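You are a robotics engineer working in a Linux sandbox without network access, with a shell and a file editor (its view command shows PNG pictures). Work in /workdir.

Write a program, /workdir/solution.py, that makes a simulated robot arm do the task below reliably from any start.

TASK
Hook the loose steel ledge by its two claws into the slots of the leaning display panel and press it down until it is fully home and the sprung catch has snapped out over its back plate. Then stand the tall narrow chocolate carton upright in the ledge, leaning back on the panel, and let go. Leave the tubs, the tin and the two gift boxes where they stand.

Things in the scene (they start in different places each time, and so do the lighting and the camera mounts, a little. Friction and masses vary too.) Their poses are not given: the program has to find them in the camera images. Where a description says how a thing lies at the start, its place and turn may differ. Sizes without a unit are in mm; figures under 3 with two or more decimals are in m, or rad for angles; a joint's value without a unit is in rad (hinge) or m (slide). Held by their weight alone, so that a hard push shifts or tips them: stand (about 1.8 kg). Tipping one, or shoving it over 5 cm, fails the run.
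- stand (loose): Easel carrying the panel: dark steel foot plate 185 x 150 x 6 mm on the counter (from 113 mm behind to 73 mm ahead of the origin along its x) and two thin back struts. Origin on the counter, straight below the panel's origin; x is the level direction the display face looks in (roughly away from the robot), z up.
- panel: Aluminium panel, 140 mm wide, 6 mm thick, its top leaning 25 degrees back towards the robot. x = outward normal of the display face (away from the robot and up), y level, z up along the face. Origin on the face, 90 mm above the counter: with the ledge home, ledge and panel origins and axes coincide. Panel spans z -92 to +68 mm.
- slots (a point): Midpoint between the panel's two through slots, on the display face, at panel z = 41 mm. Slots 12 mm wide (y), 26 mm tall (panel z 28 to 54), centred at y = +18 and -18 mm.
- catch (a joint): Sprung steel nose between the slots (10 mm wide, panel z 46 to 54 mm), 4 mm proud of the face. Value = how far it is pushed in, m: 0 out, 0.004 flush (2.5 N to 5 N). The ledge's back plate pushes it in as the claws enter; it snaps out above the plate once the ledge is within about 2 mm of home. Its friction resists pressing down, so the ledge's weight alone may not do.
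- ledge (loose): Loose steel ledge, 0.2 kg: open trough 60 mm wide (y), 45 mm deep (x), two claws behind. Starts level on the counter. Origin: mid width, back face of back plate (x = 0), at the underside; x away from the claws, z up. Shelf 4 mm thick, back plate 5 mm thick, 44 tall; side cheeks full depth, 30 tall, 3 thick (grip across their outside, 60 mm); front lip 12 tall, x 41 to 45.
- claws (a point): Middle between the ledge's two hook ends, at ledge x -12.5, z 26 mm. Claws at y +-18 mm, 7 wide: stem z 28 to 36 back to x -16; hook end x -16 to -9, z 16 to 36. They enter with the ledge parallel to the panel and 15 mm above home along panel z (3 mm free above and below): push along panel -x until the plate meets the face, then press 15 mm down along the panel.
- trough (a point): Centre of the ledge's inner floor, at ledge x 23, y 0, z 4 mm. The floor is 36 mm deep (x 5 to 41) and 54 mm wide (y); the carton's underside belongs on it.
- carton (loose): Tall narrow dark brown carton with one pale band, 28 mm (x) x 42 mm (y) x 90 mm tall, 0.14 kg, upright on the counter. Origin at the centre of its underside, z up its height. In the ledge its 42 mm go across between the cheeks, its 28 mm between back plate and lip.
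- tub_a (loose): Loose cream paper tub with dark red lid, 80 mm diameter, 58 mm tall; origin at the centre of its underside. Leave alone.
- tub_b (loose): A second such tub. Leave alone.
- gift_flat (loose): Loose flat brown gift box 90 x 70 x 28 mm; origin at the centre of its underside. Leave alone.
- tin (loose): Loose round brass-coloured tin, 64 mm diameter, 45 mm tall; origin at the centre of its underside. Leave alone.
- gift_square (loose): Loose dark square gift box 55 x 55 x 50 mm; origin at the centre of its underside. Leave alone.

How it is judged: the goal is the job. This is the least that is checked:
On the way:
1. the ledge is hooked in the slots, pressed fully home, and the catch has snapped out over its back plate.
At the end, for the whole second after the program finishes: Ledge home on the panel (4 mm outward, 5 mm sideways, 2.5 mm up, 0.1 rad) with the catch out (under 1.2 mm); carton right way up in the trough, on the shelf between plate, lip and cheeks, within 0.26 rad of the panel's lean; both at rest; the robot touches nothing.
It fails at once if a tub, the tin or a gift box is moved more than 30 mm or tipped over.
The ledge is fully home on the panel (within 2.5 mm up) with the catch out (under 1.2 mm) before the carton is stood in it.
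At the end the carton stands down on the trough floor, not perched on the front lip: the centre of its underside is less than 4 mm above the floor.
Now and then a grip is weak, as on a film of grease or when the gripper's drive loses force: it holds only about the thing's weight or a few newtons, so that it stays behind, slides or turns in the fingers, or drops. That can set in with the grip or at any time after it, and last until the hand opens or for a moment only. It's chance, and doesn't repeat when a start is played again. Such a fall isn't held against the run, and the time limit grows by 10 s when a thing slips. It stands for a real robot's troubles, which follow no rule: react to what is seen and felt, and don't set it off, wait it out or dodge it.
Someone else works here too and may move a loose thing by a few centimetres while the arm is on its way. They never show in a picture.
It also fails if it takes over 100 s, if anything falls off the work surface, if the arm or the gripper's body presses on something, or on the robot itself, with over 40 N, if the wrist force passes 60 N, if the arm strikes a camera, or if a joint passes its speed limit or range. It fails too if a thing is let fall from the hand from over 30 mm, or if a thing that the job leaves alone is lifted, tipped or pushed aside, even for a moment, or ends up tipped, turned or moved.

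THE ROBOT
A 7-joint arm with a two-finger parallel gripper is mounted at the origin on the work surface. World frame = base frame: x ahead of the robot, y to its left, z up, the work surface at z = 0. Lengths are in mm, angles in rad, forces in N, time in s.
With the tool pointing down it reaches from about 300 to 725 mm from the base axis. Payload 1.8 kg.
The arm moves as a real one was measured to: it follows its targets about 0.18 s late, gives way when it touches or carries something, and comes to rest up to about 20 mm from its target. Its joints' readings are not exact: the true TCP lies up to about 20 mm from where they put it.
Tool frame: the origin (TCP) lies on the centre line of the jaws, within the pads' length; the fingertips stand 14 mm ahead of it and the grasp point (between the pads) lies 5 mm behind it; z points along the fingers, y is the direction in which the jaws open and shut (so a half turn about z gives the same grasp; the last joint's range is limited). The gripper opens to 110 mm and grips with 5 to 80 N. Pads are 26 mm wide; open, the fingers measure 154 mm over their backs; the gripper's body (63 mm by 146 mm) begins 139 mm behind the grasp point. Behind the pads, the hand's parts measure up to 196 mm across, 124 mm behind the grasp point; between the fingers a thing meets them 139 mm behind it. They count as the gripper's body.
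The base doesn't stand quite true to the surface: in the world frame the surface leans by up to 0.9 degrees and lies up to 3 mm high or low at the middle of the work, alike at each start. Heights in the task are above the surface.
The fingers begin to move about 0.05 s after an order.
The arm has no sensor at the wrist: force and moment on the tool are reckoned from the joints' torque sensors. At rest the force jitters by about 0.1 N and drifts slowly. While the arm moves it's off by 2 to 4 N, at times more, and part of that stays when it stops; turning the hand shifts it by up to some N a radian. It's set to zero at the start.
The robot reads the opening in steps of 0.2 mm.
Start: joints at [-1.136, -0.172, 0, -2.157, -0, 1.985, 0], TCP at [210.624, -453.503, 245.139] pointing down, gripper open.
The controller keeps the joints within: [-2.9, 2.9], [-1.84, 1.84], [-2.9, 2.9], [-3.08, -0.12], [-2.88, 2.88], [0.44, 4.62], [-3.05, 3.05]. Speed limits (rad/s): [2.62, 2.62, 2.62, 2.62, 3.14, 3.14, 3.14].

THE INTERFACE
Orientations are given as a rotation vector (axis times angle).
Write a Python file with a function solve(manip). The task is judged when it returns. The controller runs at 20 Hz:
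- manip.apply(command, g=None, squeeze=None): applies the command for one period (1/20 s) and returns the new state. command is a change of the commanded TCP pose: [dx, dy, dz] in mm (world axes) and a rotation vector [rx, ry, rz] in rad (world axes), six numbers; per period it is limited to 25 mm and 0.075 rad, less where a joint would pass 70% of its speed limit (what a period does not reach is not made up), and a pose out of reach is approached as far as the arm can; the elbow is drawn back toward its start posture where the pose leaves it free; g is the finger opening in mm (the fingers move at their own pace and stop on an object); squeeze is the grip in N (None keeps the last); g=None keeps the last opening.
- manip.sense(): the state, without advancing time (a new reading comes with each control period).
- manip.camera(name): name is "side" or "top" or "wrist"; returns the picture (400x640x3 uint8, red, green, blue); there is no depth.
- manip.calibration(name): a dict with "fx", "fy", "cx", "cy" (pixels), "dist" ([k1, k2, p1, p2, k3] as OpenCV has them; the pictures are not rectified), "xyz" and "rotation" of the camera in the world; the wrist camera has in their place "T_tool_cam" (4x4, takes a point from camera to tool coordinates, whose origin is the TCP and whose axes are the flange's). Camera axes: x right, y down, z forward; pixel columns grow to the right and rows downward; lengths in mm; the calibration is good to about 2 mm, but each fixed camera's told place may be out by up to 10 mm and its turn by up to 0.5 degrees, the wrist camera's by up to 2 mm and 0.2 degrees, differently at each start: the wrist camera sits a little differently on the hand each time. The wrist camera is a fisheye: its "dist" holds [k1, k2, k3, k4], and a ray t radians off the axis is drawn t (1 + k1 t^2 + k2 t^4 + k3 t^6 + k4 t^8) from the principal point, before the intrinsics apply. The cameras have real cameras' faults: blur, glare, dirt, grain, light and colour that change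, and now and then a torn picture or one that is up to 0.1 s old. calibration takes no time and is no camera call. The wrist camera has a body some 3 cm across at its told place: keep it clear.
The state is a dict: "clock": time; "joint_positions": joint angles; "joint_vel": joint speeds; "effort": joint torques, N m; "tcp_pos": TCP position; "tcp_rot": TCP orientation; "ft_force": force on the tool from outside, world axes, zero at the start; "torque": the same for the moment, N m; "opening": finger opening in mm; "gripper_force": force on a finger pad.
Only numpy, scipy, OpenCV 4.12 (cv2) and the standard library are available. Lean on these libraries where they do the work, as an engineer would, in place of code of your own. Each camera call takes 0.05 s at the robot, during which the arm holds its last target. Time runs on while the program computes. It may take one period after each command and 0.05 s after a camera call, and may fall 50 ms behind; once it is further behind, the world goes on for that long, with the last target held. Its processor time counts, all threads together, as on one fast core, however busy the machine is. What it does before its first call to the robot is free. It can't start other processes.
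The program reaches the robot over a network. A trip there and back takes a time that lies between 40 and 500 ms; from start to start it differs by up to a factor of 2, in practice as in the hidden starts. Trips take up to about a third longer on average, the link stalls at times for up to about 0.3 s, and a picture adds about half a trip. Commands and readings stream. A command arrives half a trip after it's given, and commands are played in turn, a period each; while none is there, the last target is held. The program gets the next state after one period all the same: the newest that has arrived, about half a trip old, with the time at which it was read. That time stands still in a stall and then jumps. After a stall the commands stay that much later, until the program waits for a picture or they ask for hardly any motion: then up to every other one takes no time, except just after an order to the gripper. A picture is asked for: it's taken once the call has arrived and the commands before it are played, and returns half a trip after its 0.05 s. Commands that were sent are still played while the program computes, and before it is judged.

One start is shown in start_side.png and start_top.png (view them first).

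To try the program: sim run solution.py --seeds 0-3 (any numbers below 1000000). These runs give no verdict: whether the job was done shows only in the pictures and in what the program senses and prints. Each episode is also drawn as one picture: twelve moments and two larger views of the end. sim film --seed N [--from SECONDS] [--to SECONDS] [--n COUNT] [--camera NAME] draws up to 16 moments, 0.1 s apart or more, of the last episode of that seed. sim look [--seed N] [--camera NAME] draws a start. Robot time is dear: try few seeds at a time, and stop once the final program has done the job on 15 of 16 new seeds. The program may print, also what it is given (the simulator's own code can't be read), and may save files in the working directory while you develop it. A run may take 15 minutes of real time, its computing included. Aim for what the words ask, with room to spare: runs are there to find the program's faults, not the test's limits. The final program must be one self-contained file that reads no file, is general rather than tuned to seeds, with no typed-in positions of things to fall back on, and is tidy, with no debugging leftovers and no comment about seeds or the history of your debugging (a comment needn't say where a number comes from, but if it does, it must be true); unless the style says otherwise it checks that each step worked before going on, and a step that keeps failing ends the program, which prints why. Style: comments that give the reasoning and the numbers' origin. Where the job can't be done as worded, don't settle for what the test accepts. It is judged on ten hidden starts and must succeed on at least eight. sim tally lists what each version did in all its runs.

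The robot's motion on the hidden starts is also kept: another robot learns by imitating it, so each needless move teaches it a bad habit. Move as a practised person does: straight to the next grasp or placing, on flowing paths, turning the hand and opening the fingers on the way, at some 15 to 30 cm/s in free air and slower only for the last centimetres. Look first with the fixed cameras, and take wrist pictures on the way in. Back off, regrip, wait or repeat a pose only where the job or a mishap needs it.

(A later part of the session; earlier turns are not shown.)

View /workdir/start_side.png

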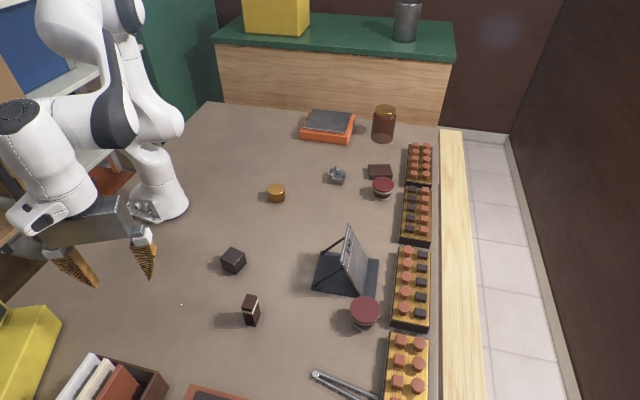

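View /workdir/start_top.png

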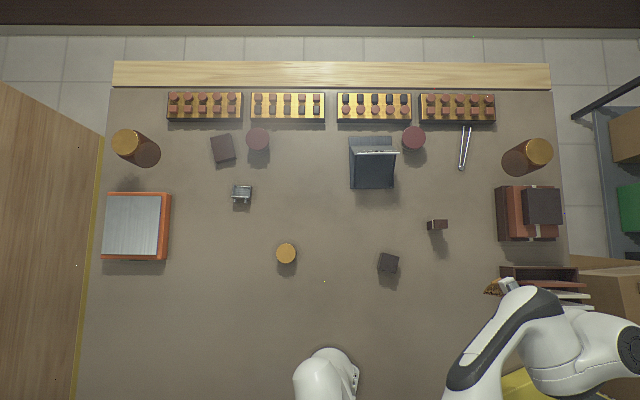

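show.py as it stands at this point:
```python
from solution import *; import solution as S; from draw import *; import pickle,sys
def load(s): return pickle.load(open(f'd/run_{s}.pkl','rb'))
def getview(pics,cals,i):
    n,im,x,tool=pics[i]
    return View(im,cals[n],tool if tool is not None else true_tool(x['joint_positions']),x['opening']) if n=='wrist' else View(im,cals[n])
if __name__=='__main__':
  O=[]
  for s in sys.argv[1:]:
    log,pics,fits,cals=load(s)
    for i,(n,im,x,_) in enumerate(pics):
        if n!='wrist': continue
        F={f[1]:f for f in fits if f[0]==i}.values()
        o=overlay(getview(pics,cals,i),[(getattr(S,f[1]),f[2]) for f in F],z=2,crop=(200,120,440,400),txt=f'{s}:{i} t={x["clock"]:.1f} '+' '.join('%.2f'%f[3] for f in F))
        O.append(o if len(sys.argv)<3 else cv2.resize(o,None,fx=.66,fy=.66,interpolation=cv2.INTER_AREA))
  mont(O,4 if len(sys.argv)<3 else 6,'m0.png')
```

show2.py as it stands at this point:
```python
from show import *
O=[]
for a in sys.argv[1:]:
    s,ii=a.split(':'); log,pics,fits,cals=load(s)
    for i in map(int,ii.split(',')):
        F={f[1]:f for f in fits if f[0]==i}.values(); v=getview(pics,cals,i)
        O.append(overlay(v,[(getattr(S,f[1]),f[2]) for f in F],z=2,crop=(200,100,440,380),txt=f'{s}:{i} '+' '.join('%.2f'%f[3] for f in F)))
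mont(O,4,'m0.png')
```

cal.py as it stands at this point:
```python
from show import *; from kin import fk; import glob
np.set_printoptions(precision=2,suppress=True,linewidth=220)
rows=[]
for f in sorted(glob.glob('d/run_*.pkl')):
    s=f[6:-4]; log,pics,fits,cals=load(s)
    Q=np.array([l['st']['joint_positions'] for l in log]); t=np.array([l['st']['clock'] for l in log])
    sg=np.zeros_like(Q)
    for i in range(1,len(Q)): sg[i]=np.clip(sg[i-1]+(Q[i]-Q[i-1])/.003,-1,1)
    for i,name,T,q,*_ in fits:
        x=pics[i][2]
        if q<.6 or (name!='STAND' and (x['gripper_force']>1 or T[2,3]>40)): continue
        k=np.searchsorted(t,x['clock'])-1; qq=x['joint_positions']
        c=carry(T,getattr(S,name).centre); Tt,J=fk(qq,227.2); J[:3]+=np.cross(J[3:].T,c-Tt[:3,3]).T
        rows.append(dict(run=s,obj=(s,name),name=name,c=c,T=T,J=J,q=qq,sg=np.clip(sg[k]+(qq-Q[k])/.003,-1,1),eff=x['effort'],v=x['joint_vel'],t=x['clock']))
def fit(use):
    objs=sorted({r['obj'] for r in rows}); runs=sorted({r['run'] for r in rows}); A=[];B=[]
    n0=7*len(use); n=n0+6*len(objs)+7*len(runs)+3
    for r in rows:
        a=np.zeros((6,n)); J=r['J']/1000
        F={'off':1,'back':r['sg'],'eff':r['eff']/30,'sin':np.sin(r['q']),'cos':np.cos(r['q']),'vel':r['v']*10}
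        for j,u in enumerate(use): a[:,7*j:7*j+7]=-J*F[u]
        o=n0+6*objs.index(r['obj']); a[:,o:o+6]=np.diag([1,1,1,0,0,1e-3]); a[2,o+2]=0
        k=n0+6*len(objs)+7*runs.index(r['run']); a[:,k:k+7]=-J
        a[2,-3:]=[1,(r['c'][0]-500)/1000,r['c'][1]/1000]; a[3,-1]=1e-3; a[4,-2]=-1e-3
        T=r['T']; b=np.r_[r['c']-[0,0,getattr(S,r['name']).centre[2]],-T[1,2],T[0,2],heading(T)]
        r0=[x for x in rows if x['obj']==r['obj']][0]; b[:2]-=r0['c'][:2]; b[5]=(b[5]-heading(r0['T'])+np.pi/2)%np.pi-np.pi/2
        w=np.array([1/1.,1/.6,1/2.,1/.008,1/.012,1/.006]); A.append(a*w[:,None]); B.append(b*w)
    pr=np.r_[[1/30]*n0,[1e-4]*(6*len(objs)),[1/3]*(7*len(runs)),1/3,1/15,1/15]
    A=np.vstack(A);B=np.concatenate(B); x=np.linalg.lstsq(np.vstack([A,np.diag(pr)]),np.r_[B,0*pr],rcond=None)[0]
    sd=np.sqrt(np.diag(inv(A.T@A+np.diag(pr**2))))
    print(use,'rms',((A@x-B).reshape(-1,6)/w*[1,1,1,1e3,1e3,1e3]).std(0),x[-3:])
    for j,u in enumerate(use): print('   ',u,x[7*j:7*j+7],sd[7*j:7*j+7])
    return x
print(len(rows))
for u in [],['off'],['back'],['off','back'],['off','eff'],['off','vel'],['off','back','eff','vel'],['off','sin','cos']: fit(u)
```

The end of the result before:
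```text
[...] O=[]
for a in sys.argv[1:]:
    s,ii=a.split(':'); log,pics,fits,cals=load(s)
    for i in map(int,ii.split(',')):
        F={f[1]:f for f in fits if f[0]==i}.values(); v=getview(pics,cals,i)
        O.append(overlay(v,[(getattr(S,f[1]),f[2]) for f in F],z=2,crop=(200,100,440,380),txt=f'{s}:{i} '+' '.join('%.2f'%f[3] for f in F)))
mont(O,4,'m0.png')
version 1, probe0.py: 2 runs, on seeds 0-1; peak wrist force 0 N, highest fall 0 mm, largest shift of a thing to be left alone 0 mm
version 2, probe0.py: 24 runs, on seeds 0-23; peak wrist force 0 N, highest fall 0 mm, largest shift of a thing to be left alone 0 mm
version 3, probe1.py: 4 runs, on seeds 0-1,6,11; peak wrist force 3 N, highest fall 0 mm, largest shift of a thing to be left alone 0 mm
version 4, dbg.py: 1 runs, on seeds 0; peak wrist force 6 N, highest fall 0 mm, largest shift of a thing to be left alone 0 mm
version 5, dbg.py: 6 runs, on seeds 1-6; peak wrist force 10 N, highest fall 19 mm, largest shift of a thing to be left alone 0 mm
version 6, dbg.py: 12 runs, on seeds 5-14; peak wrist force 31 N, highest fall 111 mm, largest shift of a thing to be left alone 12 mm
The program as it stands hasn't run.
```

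```bash
cd /workdir && grep -n "def sight" p_job.py; sed -n 92,195p p_job.py; cat kin.py; cat o.txt | tail -150
```

```text
110:    def sight(self, thing):

    # ------------------------------------------------------------ looking

    def survey(self):
        """Rough places from the fixed cameras. True finds scored at least 2.7, 1.2 and 2.2 in practice."""
        best = [(None, 0.0)] * 3
        for _ in range(3):
            top, side = self.arm.look("top"), self.arm.look("side")
            for i, (find, sure) in enumerate(((find_ledge, 2.6), (find_stand, 1.15), (find_carton, 2.15))):
                if best[i][1] < 1:
                    T, score = find(top, side)
                    best[i] = max(best[i], (T, score / sure), key=lambda item: item[1])
            if min(score for _, score in best) >= 1:
                break
        if min(score for _, score in best) < 0.7:
            raise Failure("the fixed cameras do not show the ledge, the stand and the carton")
        self.ledge.at, self.stand, self.carton.at = (pose(self.floor * UP) @ T for T, _ in best)

    def sight(self, thing):
        """Find a loose thing in a wrist picture, near where it is thought to be."""
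        fits = []
        for reach, turn in ((55, 0.4), (75, 3.1)):
            view = self.arm.look()
            T, quality = locate(view, thing.shape, turned(thing.shape, thing.at, span(turn, 0.1)), grid(reach, 2.5),
                                ANYHOW if thing.tumbled else STANDING, [(self.display, self.stand)])
            fits.append((quality, T))
            if quality > 0.58:
                break
        quality, T = max(fits, key=lambda fit: fit[0])
        if quality < POOR_FIT:
            thing.tumbled = True
            raise Mishap(f"the {thing.name} is not where it was expected")
        thing.at = T

    def search(self, thing):
        """Look down on the place where a thing fell, for each way that it can lie."""
        arm, shape = self.arm, thing.shape
        fell = carry(thing.at, shape.centre) * (1, 1, 0)
        corners = np.vstack(shape.corners)
        lying = [pose(turn=turn) for turn in ((0, 0, 0), *thing.rests)]
        lying = [pose((0, 0, self.floor + 1 - carry(T, corners)[:, 2].min()) - carry(T, shape.centre) * (1, 1, 0)) @ T
                 for T in lying]
        for shift in ((20, 0, 0), (20, 170, 0), (20, -170, 0), (-150, 0, 0)):
            place = fell + shift
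            # The view is clear of the fingers ahead of them; leaning the hand shortens the reach.
            spot = pose(place, np.arctan2(place[1], place[0]) * UP)
            self.travel(spot @ pose(turn=(0, -0.2, 0)) @ pose((-25, 0, 215)) @ DOWN, g=110)
            arm.settle(4)
            view = arm.look()
            yaws = np.arange(30) * np.pi / 15
            T, quality = max((locate(view, shape, [pose(place + tile, yaw * UP) @ T for tile in grid(76, 76) for yaw in yaws],
                                     grid(39, 3), ANYHOW, [(self.display, self.stand)], keep=6) for T in lying),
                             key=lambda fit: fit[1])
            if quality > 0.6:
                thing.at = T
                return
        raise Failure(f"the {thing.name} fell and cannot be found")

    def in_hand(self, view, thing, others=()):
        """Measure how the thing sits in the fingers. Returns whether it has slid or turned."""
        was = view.tool @ self.gripped

        def search():
            starts = [view.tool @ pose(turn=(0, angle, 0)) @ self.gripped for angle in span(1.2, 0.08)]
            shifts = box(span(14, 2), span(2, 2), range(-15, 31, 5)) @ view.tool[:3, :3].T
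            return locate(view, thing.shape, starts, shifts, (4, 2, 4, 0.015, 0.05, 0.04), others)

        thing.at, quality = track(view, thing.shape, was, HELD, search, others)
        self.held = inv(view.tool) @ thing.at
        if self.lost():
            raise Mishap(f"the {thing.name} fell")
        change = thing.shape.step_to(was, thing.at)
        slipped = np.linalg.norm(change[:3]) > 6 or abs(change[4]) > 0.1
        if slipped:
            self.gripped = self.held
        return slipped

    def see_stand(self, view, thing, known=True):
        others = [(thing.shape, thing.at)]

        def search():
            return locate(view, self.display, turned(STAND, self.stand, span(0.16, 0.04)), grid(60, 2.5), STAND_FREE, others)

        T, quality = track(view, self.display, self.stand, STAND_KNOWN, search, others) if known else search()
        if quality > POOR_FIT:
            self.stand = T
        return quality > POOR_FIT

    def check_both(self, thing, known=True):
        """One picture of the held thing and the stand. Returns it, and whether the thing has slipped."""
        slipped = False
        for _ in range(3):
            view = self.arm.look()
            slipped |= self.in_hand(view, thing, [(self.display, self.stand)] if known else ())
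            if self.see_stand(view, thing, known):
                return view, slipped
        raise Mishap("the stand cannot be made out")

    # ------------------------------------------------------------ moving

    def travel(self, goal, below=14, **how):
        """One arc to the goal: straight up first, and just high enough for what hangs `below` the TCP."""
        start, end = self.arm.ref[:3, 3], goal[:3, 3]
        # Panel and carton, widened by about half the width of the fingers.
from vis import *
DH=[(0,333,0),(0,0,-1),(0,316,1),(82.5,0,1),(-82.5,384,-1),(0,0,1),(88,0,1)]
def fk(q,tool=0):
    T=np.eye(4);A=[]
    for (a,d,al),t in zip(DH,q):
        T=T@pose((a,0,0),(al*np.pi/2,0,0))@pose((0,0,d),(0,0,t)); A.append(T)
    T=T@pose((0,0,107+tool))
    return T,np.array([np.r_[np.cross(a[:3,2],T[:3,3]-a[:3,3]),a[:3,2]] for a in A]).T
     69.2 16 STAND [587.9  95.7   7.3] [  0.7   0.  -16.2] q=0.82 22ms rel [16.8 -2.4 -3.1] [-7.7  1.  -6.1]
     72.0 17 LEDGE [611.5  86.5 109.5] [ 24.8  -3.6 -25.5] q=0.81 12ms held [-34.4   3.6  17.5] 1.0
     72.0 17 STAND [587.8  95.6   7.2] [  0.7   0.  -16.3] q=0.81 10ms rel [29.2 -2.  -0.3] [-7.3  0.3 -6.7]
     74.0 18 LEDGE [611.5  86.5 109.5] [ 24.8  -3.6 -25.5] q=0.81 12ms held [-34.4   3.6  17.5] 1.0
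     74.0 18 STAND [587.8  95.5   7. ] [  0.7   0.  -16.3] q=0.82 11ms rel [29.2 -2.  -0.3] [-7.3  0.3 -6.7]
     76.1 19 LEDGE [611.6  86.5 109.5] [ 24.8  -3.6 -25.4] q=0.82 13ms held [-34.4   3.5  17.5] 1.0
     76.1 19 STAND [587.8  95.5   7. ] [  0.8   0.  -16.4] q=0.82 14ms rel [29.3 -1.9 -0.2] [-7.2  0.4 -6.6]
     78.2 20 LEDGE [611.5  86.5 109.5] [ 24.8  -3.6 -25.4] q=0.82 13ms held [-34.4   3.6  17.5] 1.0
     78.2 20 STAND [587.8  95.5   6.9] [  0.8   0.  -16.4] q=0.82 11ms rel [29.3 -1.9 -0.1] [-7.2  0.4 -6.6]
     82.1 21 LEDGE [602.4  89.  101. ] [ 24.2  -4.2 -24.9] q=0.76 17ms held [-34.4   3.6  17.3] 1.1
     82.1 21 STAND [588.2  95.7   6.9] [  0.9   0.1 -16.2] q=0.85 16ms rel [16.9 -2.3 -3.7] [-7.6  1.1 -6. ]
     85.0 22 LEDGE [612.4  86.6 109.5] [ 25.1  -3.6 -25.3] q=0.82 18ms held [-34.4   3.6  17.4] 1.0
     85.0 22 STAND [588.   95.5   6.8] [  0.9   0.1 -16.3] q=0.82 14ms rel [30.1 -1.6 -0.4] [-7.2  0.2 -6.5]
     87.0 23 LEDGE [612.4  86.6 109.5] [ 25.1  -3.6 -25.3] q=0.82 13ms held [-34.4   3.6  17.4] 1.0
     87.0 23 STAND [588.   95.5   6.7] [  0.9   0.1 -16.4] q=0.82 10ms rel [30.2 -1.5 -0.3] [-7.2  0.2 -6.4]
     89.1 24 LEDGE [612.4  86.5 109.5] [ 25.   -3.6 -25.3] q=0.82 18ms held [-34.4   3.6  17.4] 1.0
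     89.1 24 STAND [588.1  95.3   6.7] [  0.9   0.  -16.5] q=0.82 13ms rel [30.1 -1.4 -0.4] [-7.1  0.2 -6.4]
     91.2 25 LEDGE [612.4  86.6 109.5] [ 25.1  -3.6 -25.3] q=0.82 15ms held [-34.4   3.6  17.4] 1.0
     91.2 25 STAND [588.1  95.3   6.7] [  1.    0.  -16.5] q=0.82 9ms rel [30.1 -1.4 -0.5] [-7.1  0.2 -6.3]
     95.4 26 LEDGE [602.   90.3 102.9] [ 24.6  -3.9 -24.8] q=0.77 15ms held [-34.3   3.5  17.4] 0.9
     95.4 26 STAND [588.3  95.5   6.5] [  1.    0.1 -16.3] q=0.85 10ms rel [17.4 -1.  -1.3] [-7.3  0.8 -5.9]
    96.2 s: the claws do not enter the slots
    100.1 27 LEDGE [370.2 262.4  47.6] [0.6 0.2 0.4] q=0.71 14ms held [-34.5   3.5  17.7] 0.8
    107.7 28 LEDGE [367.8 258.4   6.6] [0.1 0.  0.6] q=0.71 76ms 
seed 12: ran (62.46 s, 4.04 s of it while the program computed)
  peaks (forces smoothed over 0.04 s; joint_speed as a share of its limit): {'wrist_N': 31.03, 'joint_speed': 0.72}
  printed:
          find_ledge [ 501.4 -368.8] 4.11
          find_stand [700.4 105.4] 1.55
          find_carton [531. 294.] 2.97
      4.1 2 LEDGE [ 505.1 -383.4    5.8] [ 0.2 -0.1 65.7] q=0.70 80ms 
      9.4 3 LEDGE [732.5  91.3 171. ] [ 22.7  -0.5 -11.7] q=0.69 18ms held [-18.6   0.7  20.5] 0.2
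      9.5 3 STAND [706.2  98.2   9.3] [  0.6   0.5 -11.4] q=0.84 89ms rel [56.3 -0.2 52.6] [-1.   2.3  0.1]
     11.8 4 LEDGE [723.6  93.1 123. ] [ 23.6  -0.3 -10.6] q=0.74 16ms held [-18.7   0.8  20.8] 0.2
     11.8 4 STAND [706.8  98.    9.5] [  0.6   0.6 -11.3] q=0.72 12ms rel [26.8 -0.4 13.2] [-0.6  1.3  1. ]
     15.1 5 LEDGE [705.6  95.5 100. ] [ 24.7   0.4 -10.7] q=0.65 139ms held [-18.8   0.9  20.9] 0.2
     15.1 5 STAND [706.4  98.4   9.5] [  0.5   0.6 -11.2] q=0.70 19ms rel [ 0.8 -2.   0.2] [-0.  -0.   0.5]
          catch_out True
     17.9 6 CARTON [534.4 288.5   8.2] [ 0.7  0.1 21.2] q=0.82 68ms 
    INJECT 20.6 [560.2 284.3 159.8]
    21.1 s: the carton slipped out of the fingers
     23.2 7 CARTON [620.5 174.2   7.6] [  2.3   1.6 -12.2] q=0.31 349ms 
     23.4 7 CARTON [612.3 269.6  27.4] [-57.2   3.4   8.5] q=0.76 382ms 
     23.7 7 CARTON [613.4 263.4  21.1] [  4.   57.1 154.2] q=0.60 491ms 
     25.5 8 CARTON [612.5 269.7  22.3] [-57.3   0.8   8.8] q=0.74 82ms 
    27.8 s: the carton has to be stood up first
     31.2 9 CARTON [564.7 284.   82.9] [-43.5   0.7   9.4] q=0.74 11ms held [-66.3  -0.4  -3.4] 93.2
     40.3 10 CARTON [697.7 404.9   8.7] [ -0.1 -14.  157.7] q=0.28 324ms 
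     40.7 10 CARTON [607.5 273.2  27.2] [-57.3  -1.    9.3] q=0.74 486ms 
     40.9 10 CARTON [609.  272.6  22.8] [ 18.1  54.1 175.6] q=0.54 297ms 
     43.8 11 CARTON [606.2 275.3  25.9] [-57.3   1.5   8.7] q=0.73 52ms 
    45.3 s: a finger landed on something beside the carton
     48.4 12 CARTON [646.  277.    6.4] [ -0.2  -0.5 -80.1] q=0.30 451ms 
     48.6 12 CARTON [607.  274.1  23.5] [-57.3   0.4   9.3] q=0.75 453ms 
     48.9 12 CARTON [651.1 320.9  31.4] [ 0.1 57.3 21.4] q=0.28 413ms 
     51.7 13 CARTON [605.9 275.4  25.7] [-57.3   1.6   8.7] q=0.74 76ms 
    53.1 s: a finger landed on something beside the carton
     56.1 14 CARTON [646.9 272.    6.6] [  2.9  -0.3 -79. ] q=0.31 424ms 
     56.4 14 CARTON [607.1 274.   23.5] [-57.3   0.3   9.4] q=0.74 451ms 
     56.6 14 CARTON [653.1 319.9  22.2] [   0.1   57.2 -153.7] q=0.28 386ms 
     59.4 15 CARTON [606.  275.4  25.5] [-57.3   1.6   8.8] q=0.74 86ms 
    61.0 s: a finger landed on something beside the carton
    Stopped: the step with the carton keeps going wrong
    KEY 3318877
seed 13: ran (62.53 s, 10.95 s of it while the program computed)
  peaks (forces smoothed over 0.04 s; joint_speed as a share of its limit): {'wrist_N': 28.08, 'joint_speed': 0.72}; upsets: ['ledge was moved 32 mm at 2.2 s']
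  printed:
          find_ledge [ 586.1 -291.9] 3.49
          find_stand [636.6 -13.8] 1.40
          find_carton [450. 261.] 2.28
      3.8 2 LEDGE [ 566.5 -330.4    5.9] [ 0.4 -0.3 49.6] q=0.80 100ms 
      5.0 3 LEDGE [ 567.  -331.5    6.3] [ 0.6 -0.6 49.8] q=0.85 78ms 
      9.6 4 LEDGE [676.8 -20.  168.8] [22.4 -0.1 -7.2] q=0.74 14ms held [-18.5   2.6  21. ] -0.5
      9.7 4 STAND [628.6 -23.9   6.5] [-0.1  0.  -8.6] q=0.82 67ms rel [73.  11.2 45.9] [0.5 1.8 1.3]
    INJECT 10.3083 [688.5 -25.2 195.4]
     11.9 5 LEDGE [646.3 -25.9 122.1] [23.1 -0.  -8.4] q=0.33 97ms held [-19.    0.6  21. ] -0.5
    11.9 s: the ledge fell
     13.9 6 LEDGE [ 558.9 -124.     6.4] [ -2.9  -1.6 -24.1] q=0.50 733ms 
     14.4 6 LEDGE [575.5  13.7  30.8] [49.3  3.2 -9.9] q=0.46 834ms 
     14.7 6 LEDGE [ 602.4 -139.1   51.5] [-57.3   0.3 156.2] q=0.58 513ms 
     15.0 6 LEDGE [ 559.5 -120.5   47.7] [ 17.    0.1 156.6] q=0.59 518ms 
     17.1 7 LEDGE [765.   62.2   9.6] [ -5.5   4.8 -55.2] q=0.59 816ms 
     17.6 7 LEDGE [778.3  41.9   6.6] [ 44.2  -4.6 125.1] q=0.58 968ms 
     18.1 7 LEDGE [791.4  18.   49.2] [-57.1  -3.9 123.9] q=0.43 758ms 
     18.6 7 LEDGE [765.8  56.4  49.6] [  3.2  -3.4 123.5] q=0.62 718ms 
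     21.4 8 LEDGE [766.1  63.6  60.9] [  4.9  -2.7 124.5] q=0.46 105ms 
     22.1 9 LEDGE [767.   61.3  58.6] [  3.3  -3.3 124.7] q=0.46 441ms 
    21.8 s: the ledge is not where it was expected
     26.2 10 LEDGE [863.4  44.9   9.9] [-8.  -7.4 91.4] q=0.47 728ms 
     26.7 10 LEDGE [846.5  45.2  14. ] [ 50.8   4.5 178.4] q=0.54 657ms 
     27.3 10 LEDGE [827.   48.2  50.5] [-56.5  -5.7  -1.4] q=0.62 611ms 
     27.8 10 LEDGE [765.2  56.3  36.3] [  9.3   0.8 123.6] q=0.74 490ms 
     30.7 11 LEDGE [764.3  67.6  39.4] [  9.8  -4.2 125.3] q=0.44 78ms 
     31.3 12 LEDGE [793.3  23.4  39.6] [ 19.7   1.7 -56.9] q=0.50 531ms 
    30.9 s: the ledge is not where it was expected
     35.0 13 LEDGE [765.8  55.7   5.8] [ -0.3   0.3 -56.5] q=0.47 669ms 
     35.5 13 LEDGE [864.2 -56.4  -7.4] [38.1 -9.2 91.7] q=0.47 781ms 
     36.0 13 LEDGE [826.7  48.5  54.1] [-56.9  -5.6  -0.4] q=0.61 722ms 
     36.3 13 LEDGE [765.2  56.5  36. ] [  9.6   0.9 123.5] q=0.74 675ms 
     39.3 14 LEDGE [764.8  67.3  38.8] [  9.8  -3.3 124.6] q=0.44 76ms 
     39.8 15 LEDGE [792.6  25.2  40.5] [ 20.4   0.7 -56.9] q=0.52 375ms 
    42.2 s: the ledge has to be stood up first
     46.9 16 LEDGE [ 579.2 -294.2   81.7] [ 48.9  -1.3 170.9] q=0.65 99ms held [-14.9  -1.7   7.5] 111.7
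     55.3 17 LEDGE [ 499.5 -369.7    5.9] [-0.5  3.8 15.2] q=0.36 735ms 
     55.8 17 LEDGE [ 510.8 -368.9    5.7] [ 44.9   1.  144.3] q=0.57 810ms 
     56.2 17 LEDGE [ 565.4 -281.6   50.2] [-57.3   0.6  -9.6] q=0.83 641ms 
     56.5 17 LEDGE [ 568.6 -282.4   33.4] [ 22.5   8.7 168. ] q=0.52 472ms 
     59.2 18 LEDGE [ 563.8 -282.2   47.8] [-57.3   0.1  -9.3] q=0.76 97ms 
    61.1 s: a finger landed on something beside the ledge
    Stopped: the step with the ledge keeps going wrong
    KEY 3485857
seed 14: ran (42.34 s, 4.72 s of it while the program computed)
  peaks (forces smoothed over 0.04 s; joint_speed as a share of its limit): {'wrist_N': 12.32, 'joint_speed': 0.71}
  printed:
          find_ledge [582.4 266.1] 3.69
          find_stand [600.4  30.6] 1.56
          find_carton [ 410. -212.] 2.23
      5.7 2 LEDGE [589.  257.6   7.2] [   0.2   -0.3 -107.3] q=0.80 106ms 
     10.2 3 LEDGE [638.   35.9 168.1] [22.2  0.6 10.4] q=0.75 18ms held [-21.9   1.   18.7] 1.1
     10.2 3 STAND [605.   19.2   7.4] [ 0.1 -0.  12.4] q=0.82 96ms rel [62.7  9.  48.6] [-0.3  2.3 -2.1]
     11.9 4 LEDGE [620.  24. 120.] [22.5  0.3 11.3] q=0.76 17ms held [-22.1   0.9  19.1] 1.0
     11.9 4 STAND [605.9  20.1   8.1] [ 0.4  0.1 12.3] q=0.82 16ms rel [23.1  0.9 13.2] [-0.2  2.3 -1. ]
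     15.4 5 LEDGE [607.   17.7  94.9] [23.9 -0.  11.3] q=0.66 18ms held [-22.2   1.   19.1] 1.3
     15.4 5 STAND [605.9  20.7   8.1] [ 0.5  0.2 12.4] q=0.79 17ms rel [-0.3 -3.  -3.4] [-0.6  0.8 -0.9]
          catch_out True
     18.8 6 CARTON [ 414.2 -228.1    4.8] [ 0.3 -0.  31.6] q=0.80 81ms 
     23.9 7 CARTON [616.8  16.4 169.5] [22.5  0.1 11.9] q=0.73 15ms held [ 3.6  1.9 69.3] -1.2
     23.9 7 STAND [606.1  20.1   7.4] [ 0.9  0.1 12.2] q=0.73 23ms rel [41.5 -5.5 60. ] [-0.1  2.8 -0.3]
    INJECT 24.0167 [592.5   6.8 237. ]
     27.2 8 CARTON [621.9  18.1 143.6] [25.3 -0.7 11.6] q=0.56 64ms held [ 4.4  1.9 69.1] -0.6
    27.2 s: the carton fell
     29.8 9 CARTON [503.8 110.1   6.8] [ 0.5 -1.9 63.3] q=0.41 454ms 
     30.1 9 CARTON [651.7  40.4  20.6] [-57.3   0.  180. ] q=0.00 457ms 
     30.4 9 CARTON [577.3  23.8  22.5] [   0.1   57.3 -162.7] q=0.45 459ms 
     32.6 10 CARTON [646.8  84.4   0.6] [  -2.9    7.4 -168.4] q=0.47 358ms 
     33.0 10 CARTON [542.9  64.9  24.3] [-56.5  -9.4  12.4] q=0.37 350ms 
     33.5 10 CARTON [658.2  23.   53.8] [-1.9 57.2 43.2] q=0.41 509ms 
     36.9 11 CARTON [538.1 -52.2  12.4] [  -3.1  -11.3 -168.5] q=0.37 446ms 
     37.2 11 CARTON [601.4 -43.5  36. ] [ -56.3  -10.8 -168. ] q=0.33 527ms 
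     37.4 11 CARTON [603.3 -50.1  33.1] [ -11.3   56.2 -165. ] q=0.32 354ms 
     40.4 12 CARTON [497.2  40.6   9.6] [  -8.     1.1 -168.8] q=0.30 533ms 
     40.7 12 CARTON [600.3 -46.2  20.7] [-57.3  -0.  177.9] q=0.32 410ms 
     41.0 12 CARTON [596.6 -42.2  17.7] [  -3.4   57.1 -141.2] q=0.33 421ms 
    Stopped: the carton fell and cannot be found
    KEY 3449565
seed 11 drawn, picture: /workdir/pics/film_49_11.png
seed 12 drawn, picture: /workdir/pics/film_49_12.png
seed 13 drawn, picture: /workdir/pics/film_49_13.png
seed 14 drawn, picture: /workdir/pics/film_49_14.png
4 run
```

```bash
cd /workdir && sed -n 190,215p p_job.py; ls d d/old; cat > t9.py <<'E'
from show import *
np.set_printoptions(precision=2,suppress=True,linewidth=200)
lim=np.array([2.62]*4+[3.14]*3)
import glob
for f in sorted(glob.glob('d/run_*.pkl')):
    log=pickle.load(open(f,'rb'))[0]
    print(f)
    prev=-9
    for l in log:
        st=l['st']; r=np.abs(st['joint_vel'])/lim
        if r.max()>0.56 and st['clock']-prev>0.5: prev=st['clock']; print('  %.2f'%st['clock'],r,st['joint_positions'],l['fn'][-30:])
E
python t9.py; python show2.py 12:7,8,10,11 13:6,7,15,18 14:8,9,10,11
```

View /workdir/m0.png

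```text
    # ------------------------------------------------------------ moving

    def travel(self, goal, below=14, **how):
        """One arc to the goal: straight up first, and just high enough for what hangs `below` the TCP."""
        start, end = self.arm.ref[:3, 3], goal[:3, 3]
        # Panel and carton, widened by about half the width of the fingers.
        obstacles = [(inv(self.panel), (-6, -115, -92), (0, 115, 68))]
        if self.display is STAND:
            obstacles.append((inv(self.carton.at), (-50, -55, 0), (50, 55, 70)))
        far = np.linalg.norm((end - start)[:2]) > 50 or np.linalg.norm(rotvec(inv(self.arm.ref) @ goal)) > 0.5
        lift = [start + 60 * UP] if far and start[2] < 170 else []
        for height in np.arange(max(end[2], 150 * far, *(p[2] for p in lift)), 420, 15):
            controls = [*lift, np.r_[0.9 * start[:2] + 0.1 * end[:2], max(height, start[2])],
                        np.r_[0.2 * start[:2] + 0.8 * end[:2], height]]
            poses = path(self.arm.ref, goal, controls, clear=30 * len(lift))
            lowest = np.array([carry(T, (0, 0, below)) for T in poses])
            gaps = [np.linalg.norm(carry(T, lowest) - np.clip(carry(T, lowest), low, high), axis=1)
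                    for T, low, high in obstacles]
            if all(gap.min() >= min(45, 0.9 * gap[0], 0.8 * gap[-1]) for gap in gaps):
                break
        return self.arm.follow(poses, **how)

    def choose_grip(self, thing):
        """The hand pose in the thing's frame, and the width gripped.

        The fingers point down the thing's height as nearly as reach allows, which for a thing
d:
fix_0.pkl
fix_1.pkl
fix_10.pkl
fix_11.pkl
fix_12.pkl
fix_13.pkl
fix_14.pkl
fix_15.pkl
fix_16.pkl
fix_17.pkl
fix_18.pkl
fix_19.pkl
fix_2.pkl
fix_20.pkl
fix_21.pkl
fix_22.pkl
fix_23.pkl
fix_3.pkl
fix_4.pkl
fix_5.pkl
fix_6.pkl
fix_7.pkl
fix_8.pkl
fix_9.pkl
labels.pkl
old
p1_0.pkl
p1_1.pkl
p1_11.pkl
p1_6.pkl
run_10.pkl
run_12.pkl
run_13.pkl
run_14.pkl
run_5.pkl
run_6.pkl
run_7.pkl
run_8.pkl
run_9.pkl

d/old:
run_0.pkl
run_1.pkl
run_2.pkl
run_3.pkl
run_4.pkl
run_5.pkl
run_6.pkl
d/run_10.pkl
d/run_12.pkl
  28.74 [0.22 0.37 0.22 0.47 0.37 0.56 0.36] [ 0.5   0.53 -0.1  -1.73 -0.2   2.62  0.4 ] set_down/bring/travel/follow
  37.65 [0.03 0.07 0.02 0.03 0.62 0.09 0.66] [ 0.24  0.27  0.17 -2.21 -1.74  2.92  1.85] search/travel/follow
  38.19 [0.11 0.02 0.18 0.22 0.59 0.44 0.65] [ 0.09  0.18  0.34 -2.2  -0.59  2.77  0.66] search/travel/follow
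d/run_13.pkl
  44.42 [0.14 0.16 0.09 0.37 0.58 0.32 0.28] [-0.3   0.27 -0.11 -2.06  0.8   2.58 -1.54] set_down/bring/travel/follow
  44.97 [0.02 0.   0.02 0.03 0.7  0.   0.57] [-0.39  0.18 -0.04 -2.29  1.98  2.85 -2.37] set_down/bring/travel/follow
  52.52 [0.06 0.13 0.07 0.11 0.51 0.35 0.6 ] [-0.2   0.08 -0.27 -2.51  2.45  2.81 -2.76] search/travel/follow
  53.07 [0.03 0.03 0.   0.05 0.7  0.   0.68] [-0.15 -0.02 -0.23 -2.51  1.35  3.   -1.57] search/travel/follow
d/run_14.pkl
  9.31 [0.1  0.13 0.08 0.25 0.08 0.29 0.59] [ 0.15  0.11  0.09 -2.05 -0.3   2.42  0.78] hook/enter/bring/travel/follow
d/run_5.pkl
d/run_6.pkl
d/run_7.pkl
d/run_8.pkl
d/run_9.pkl
```

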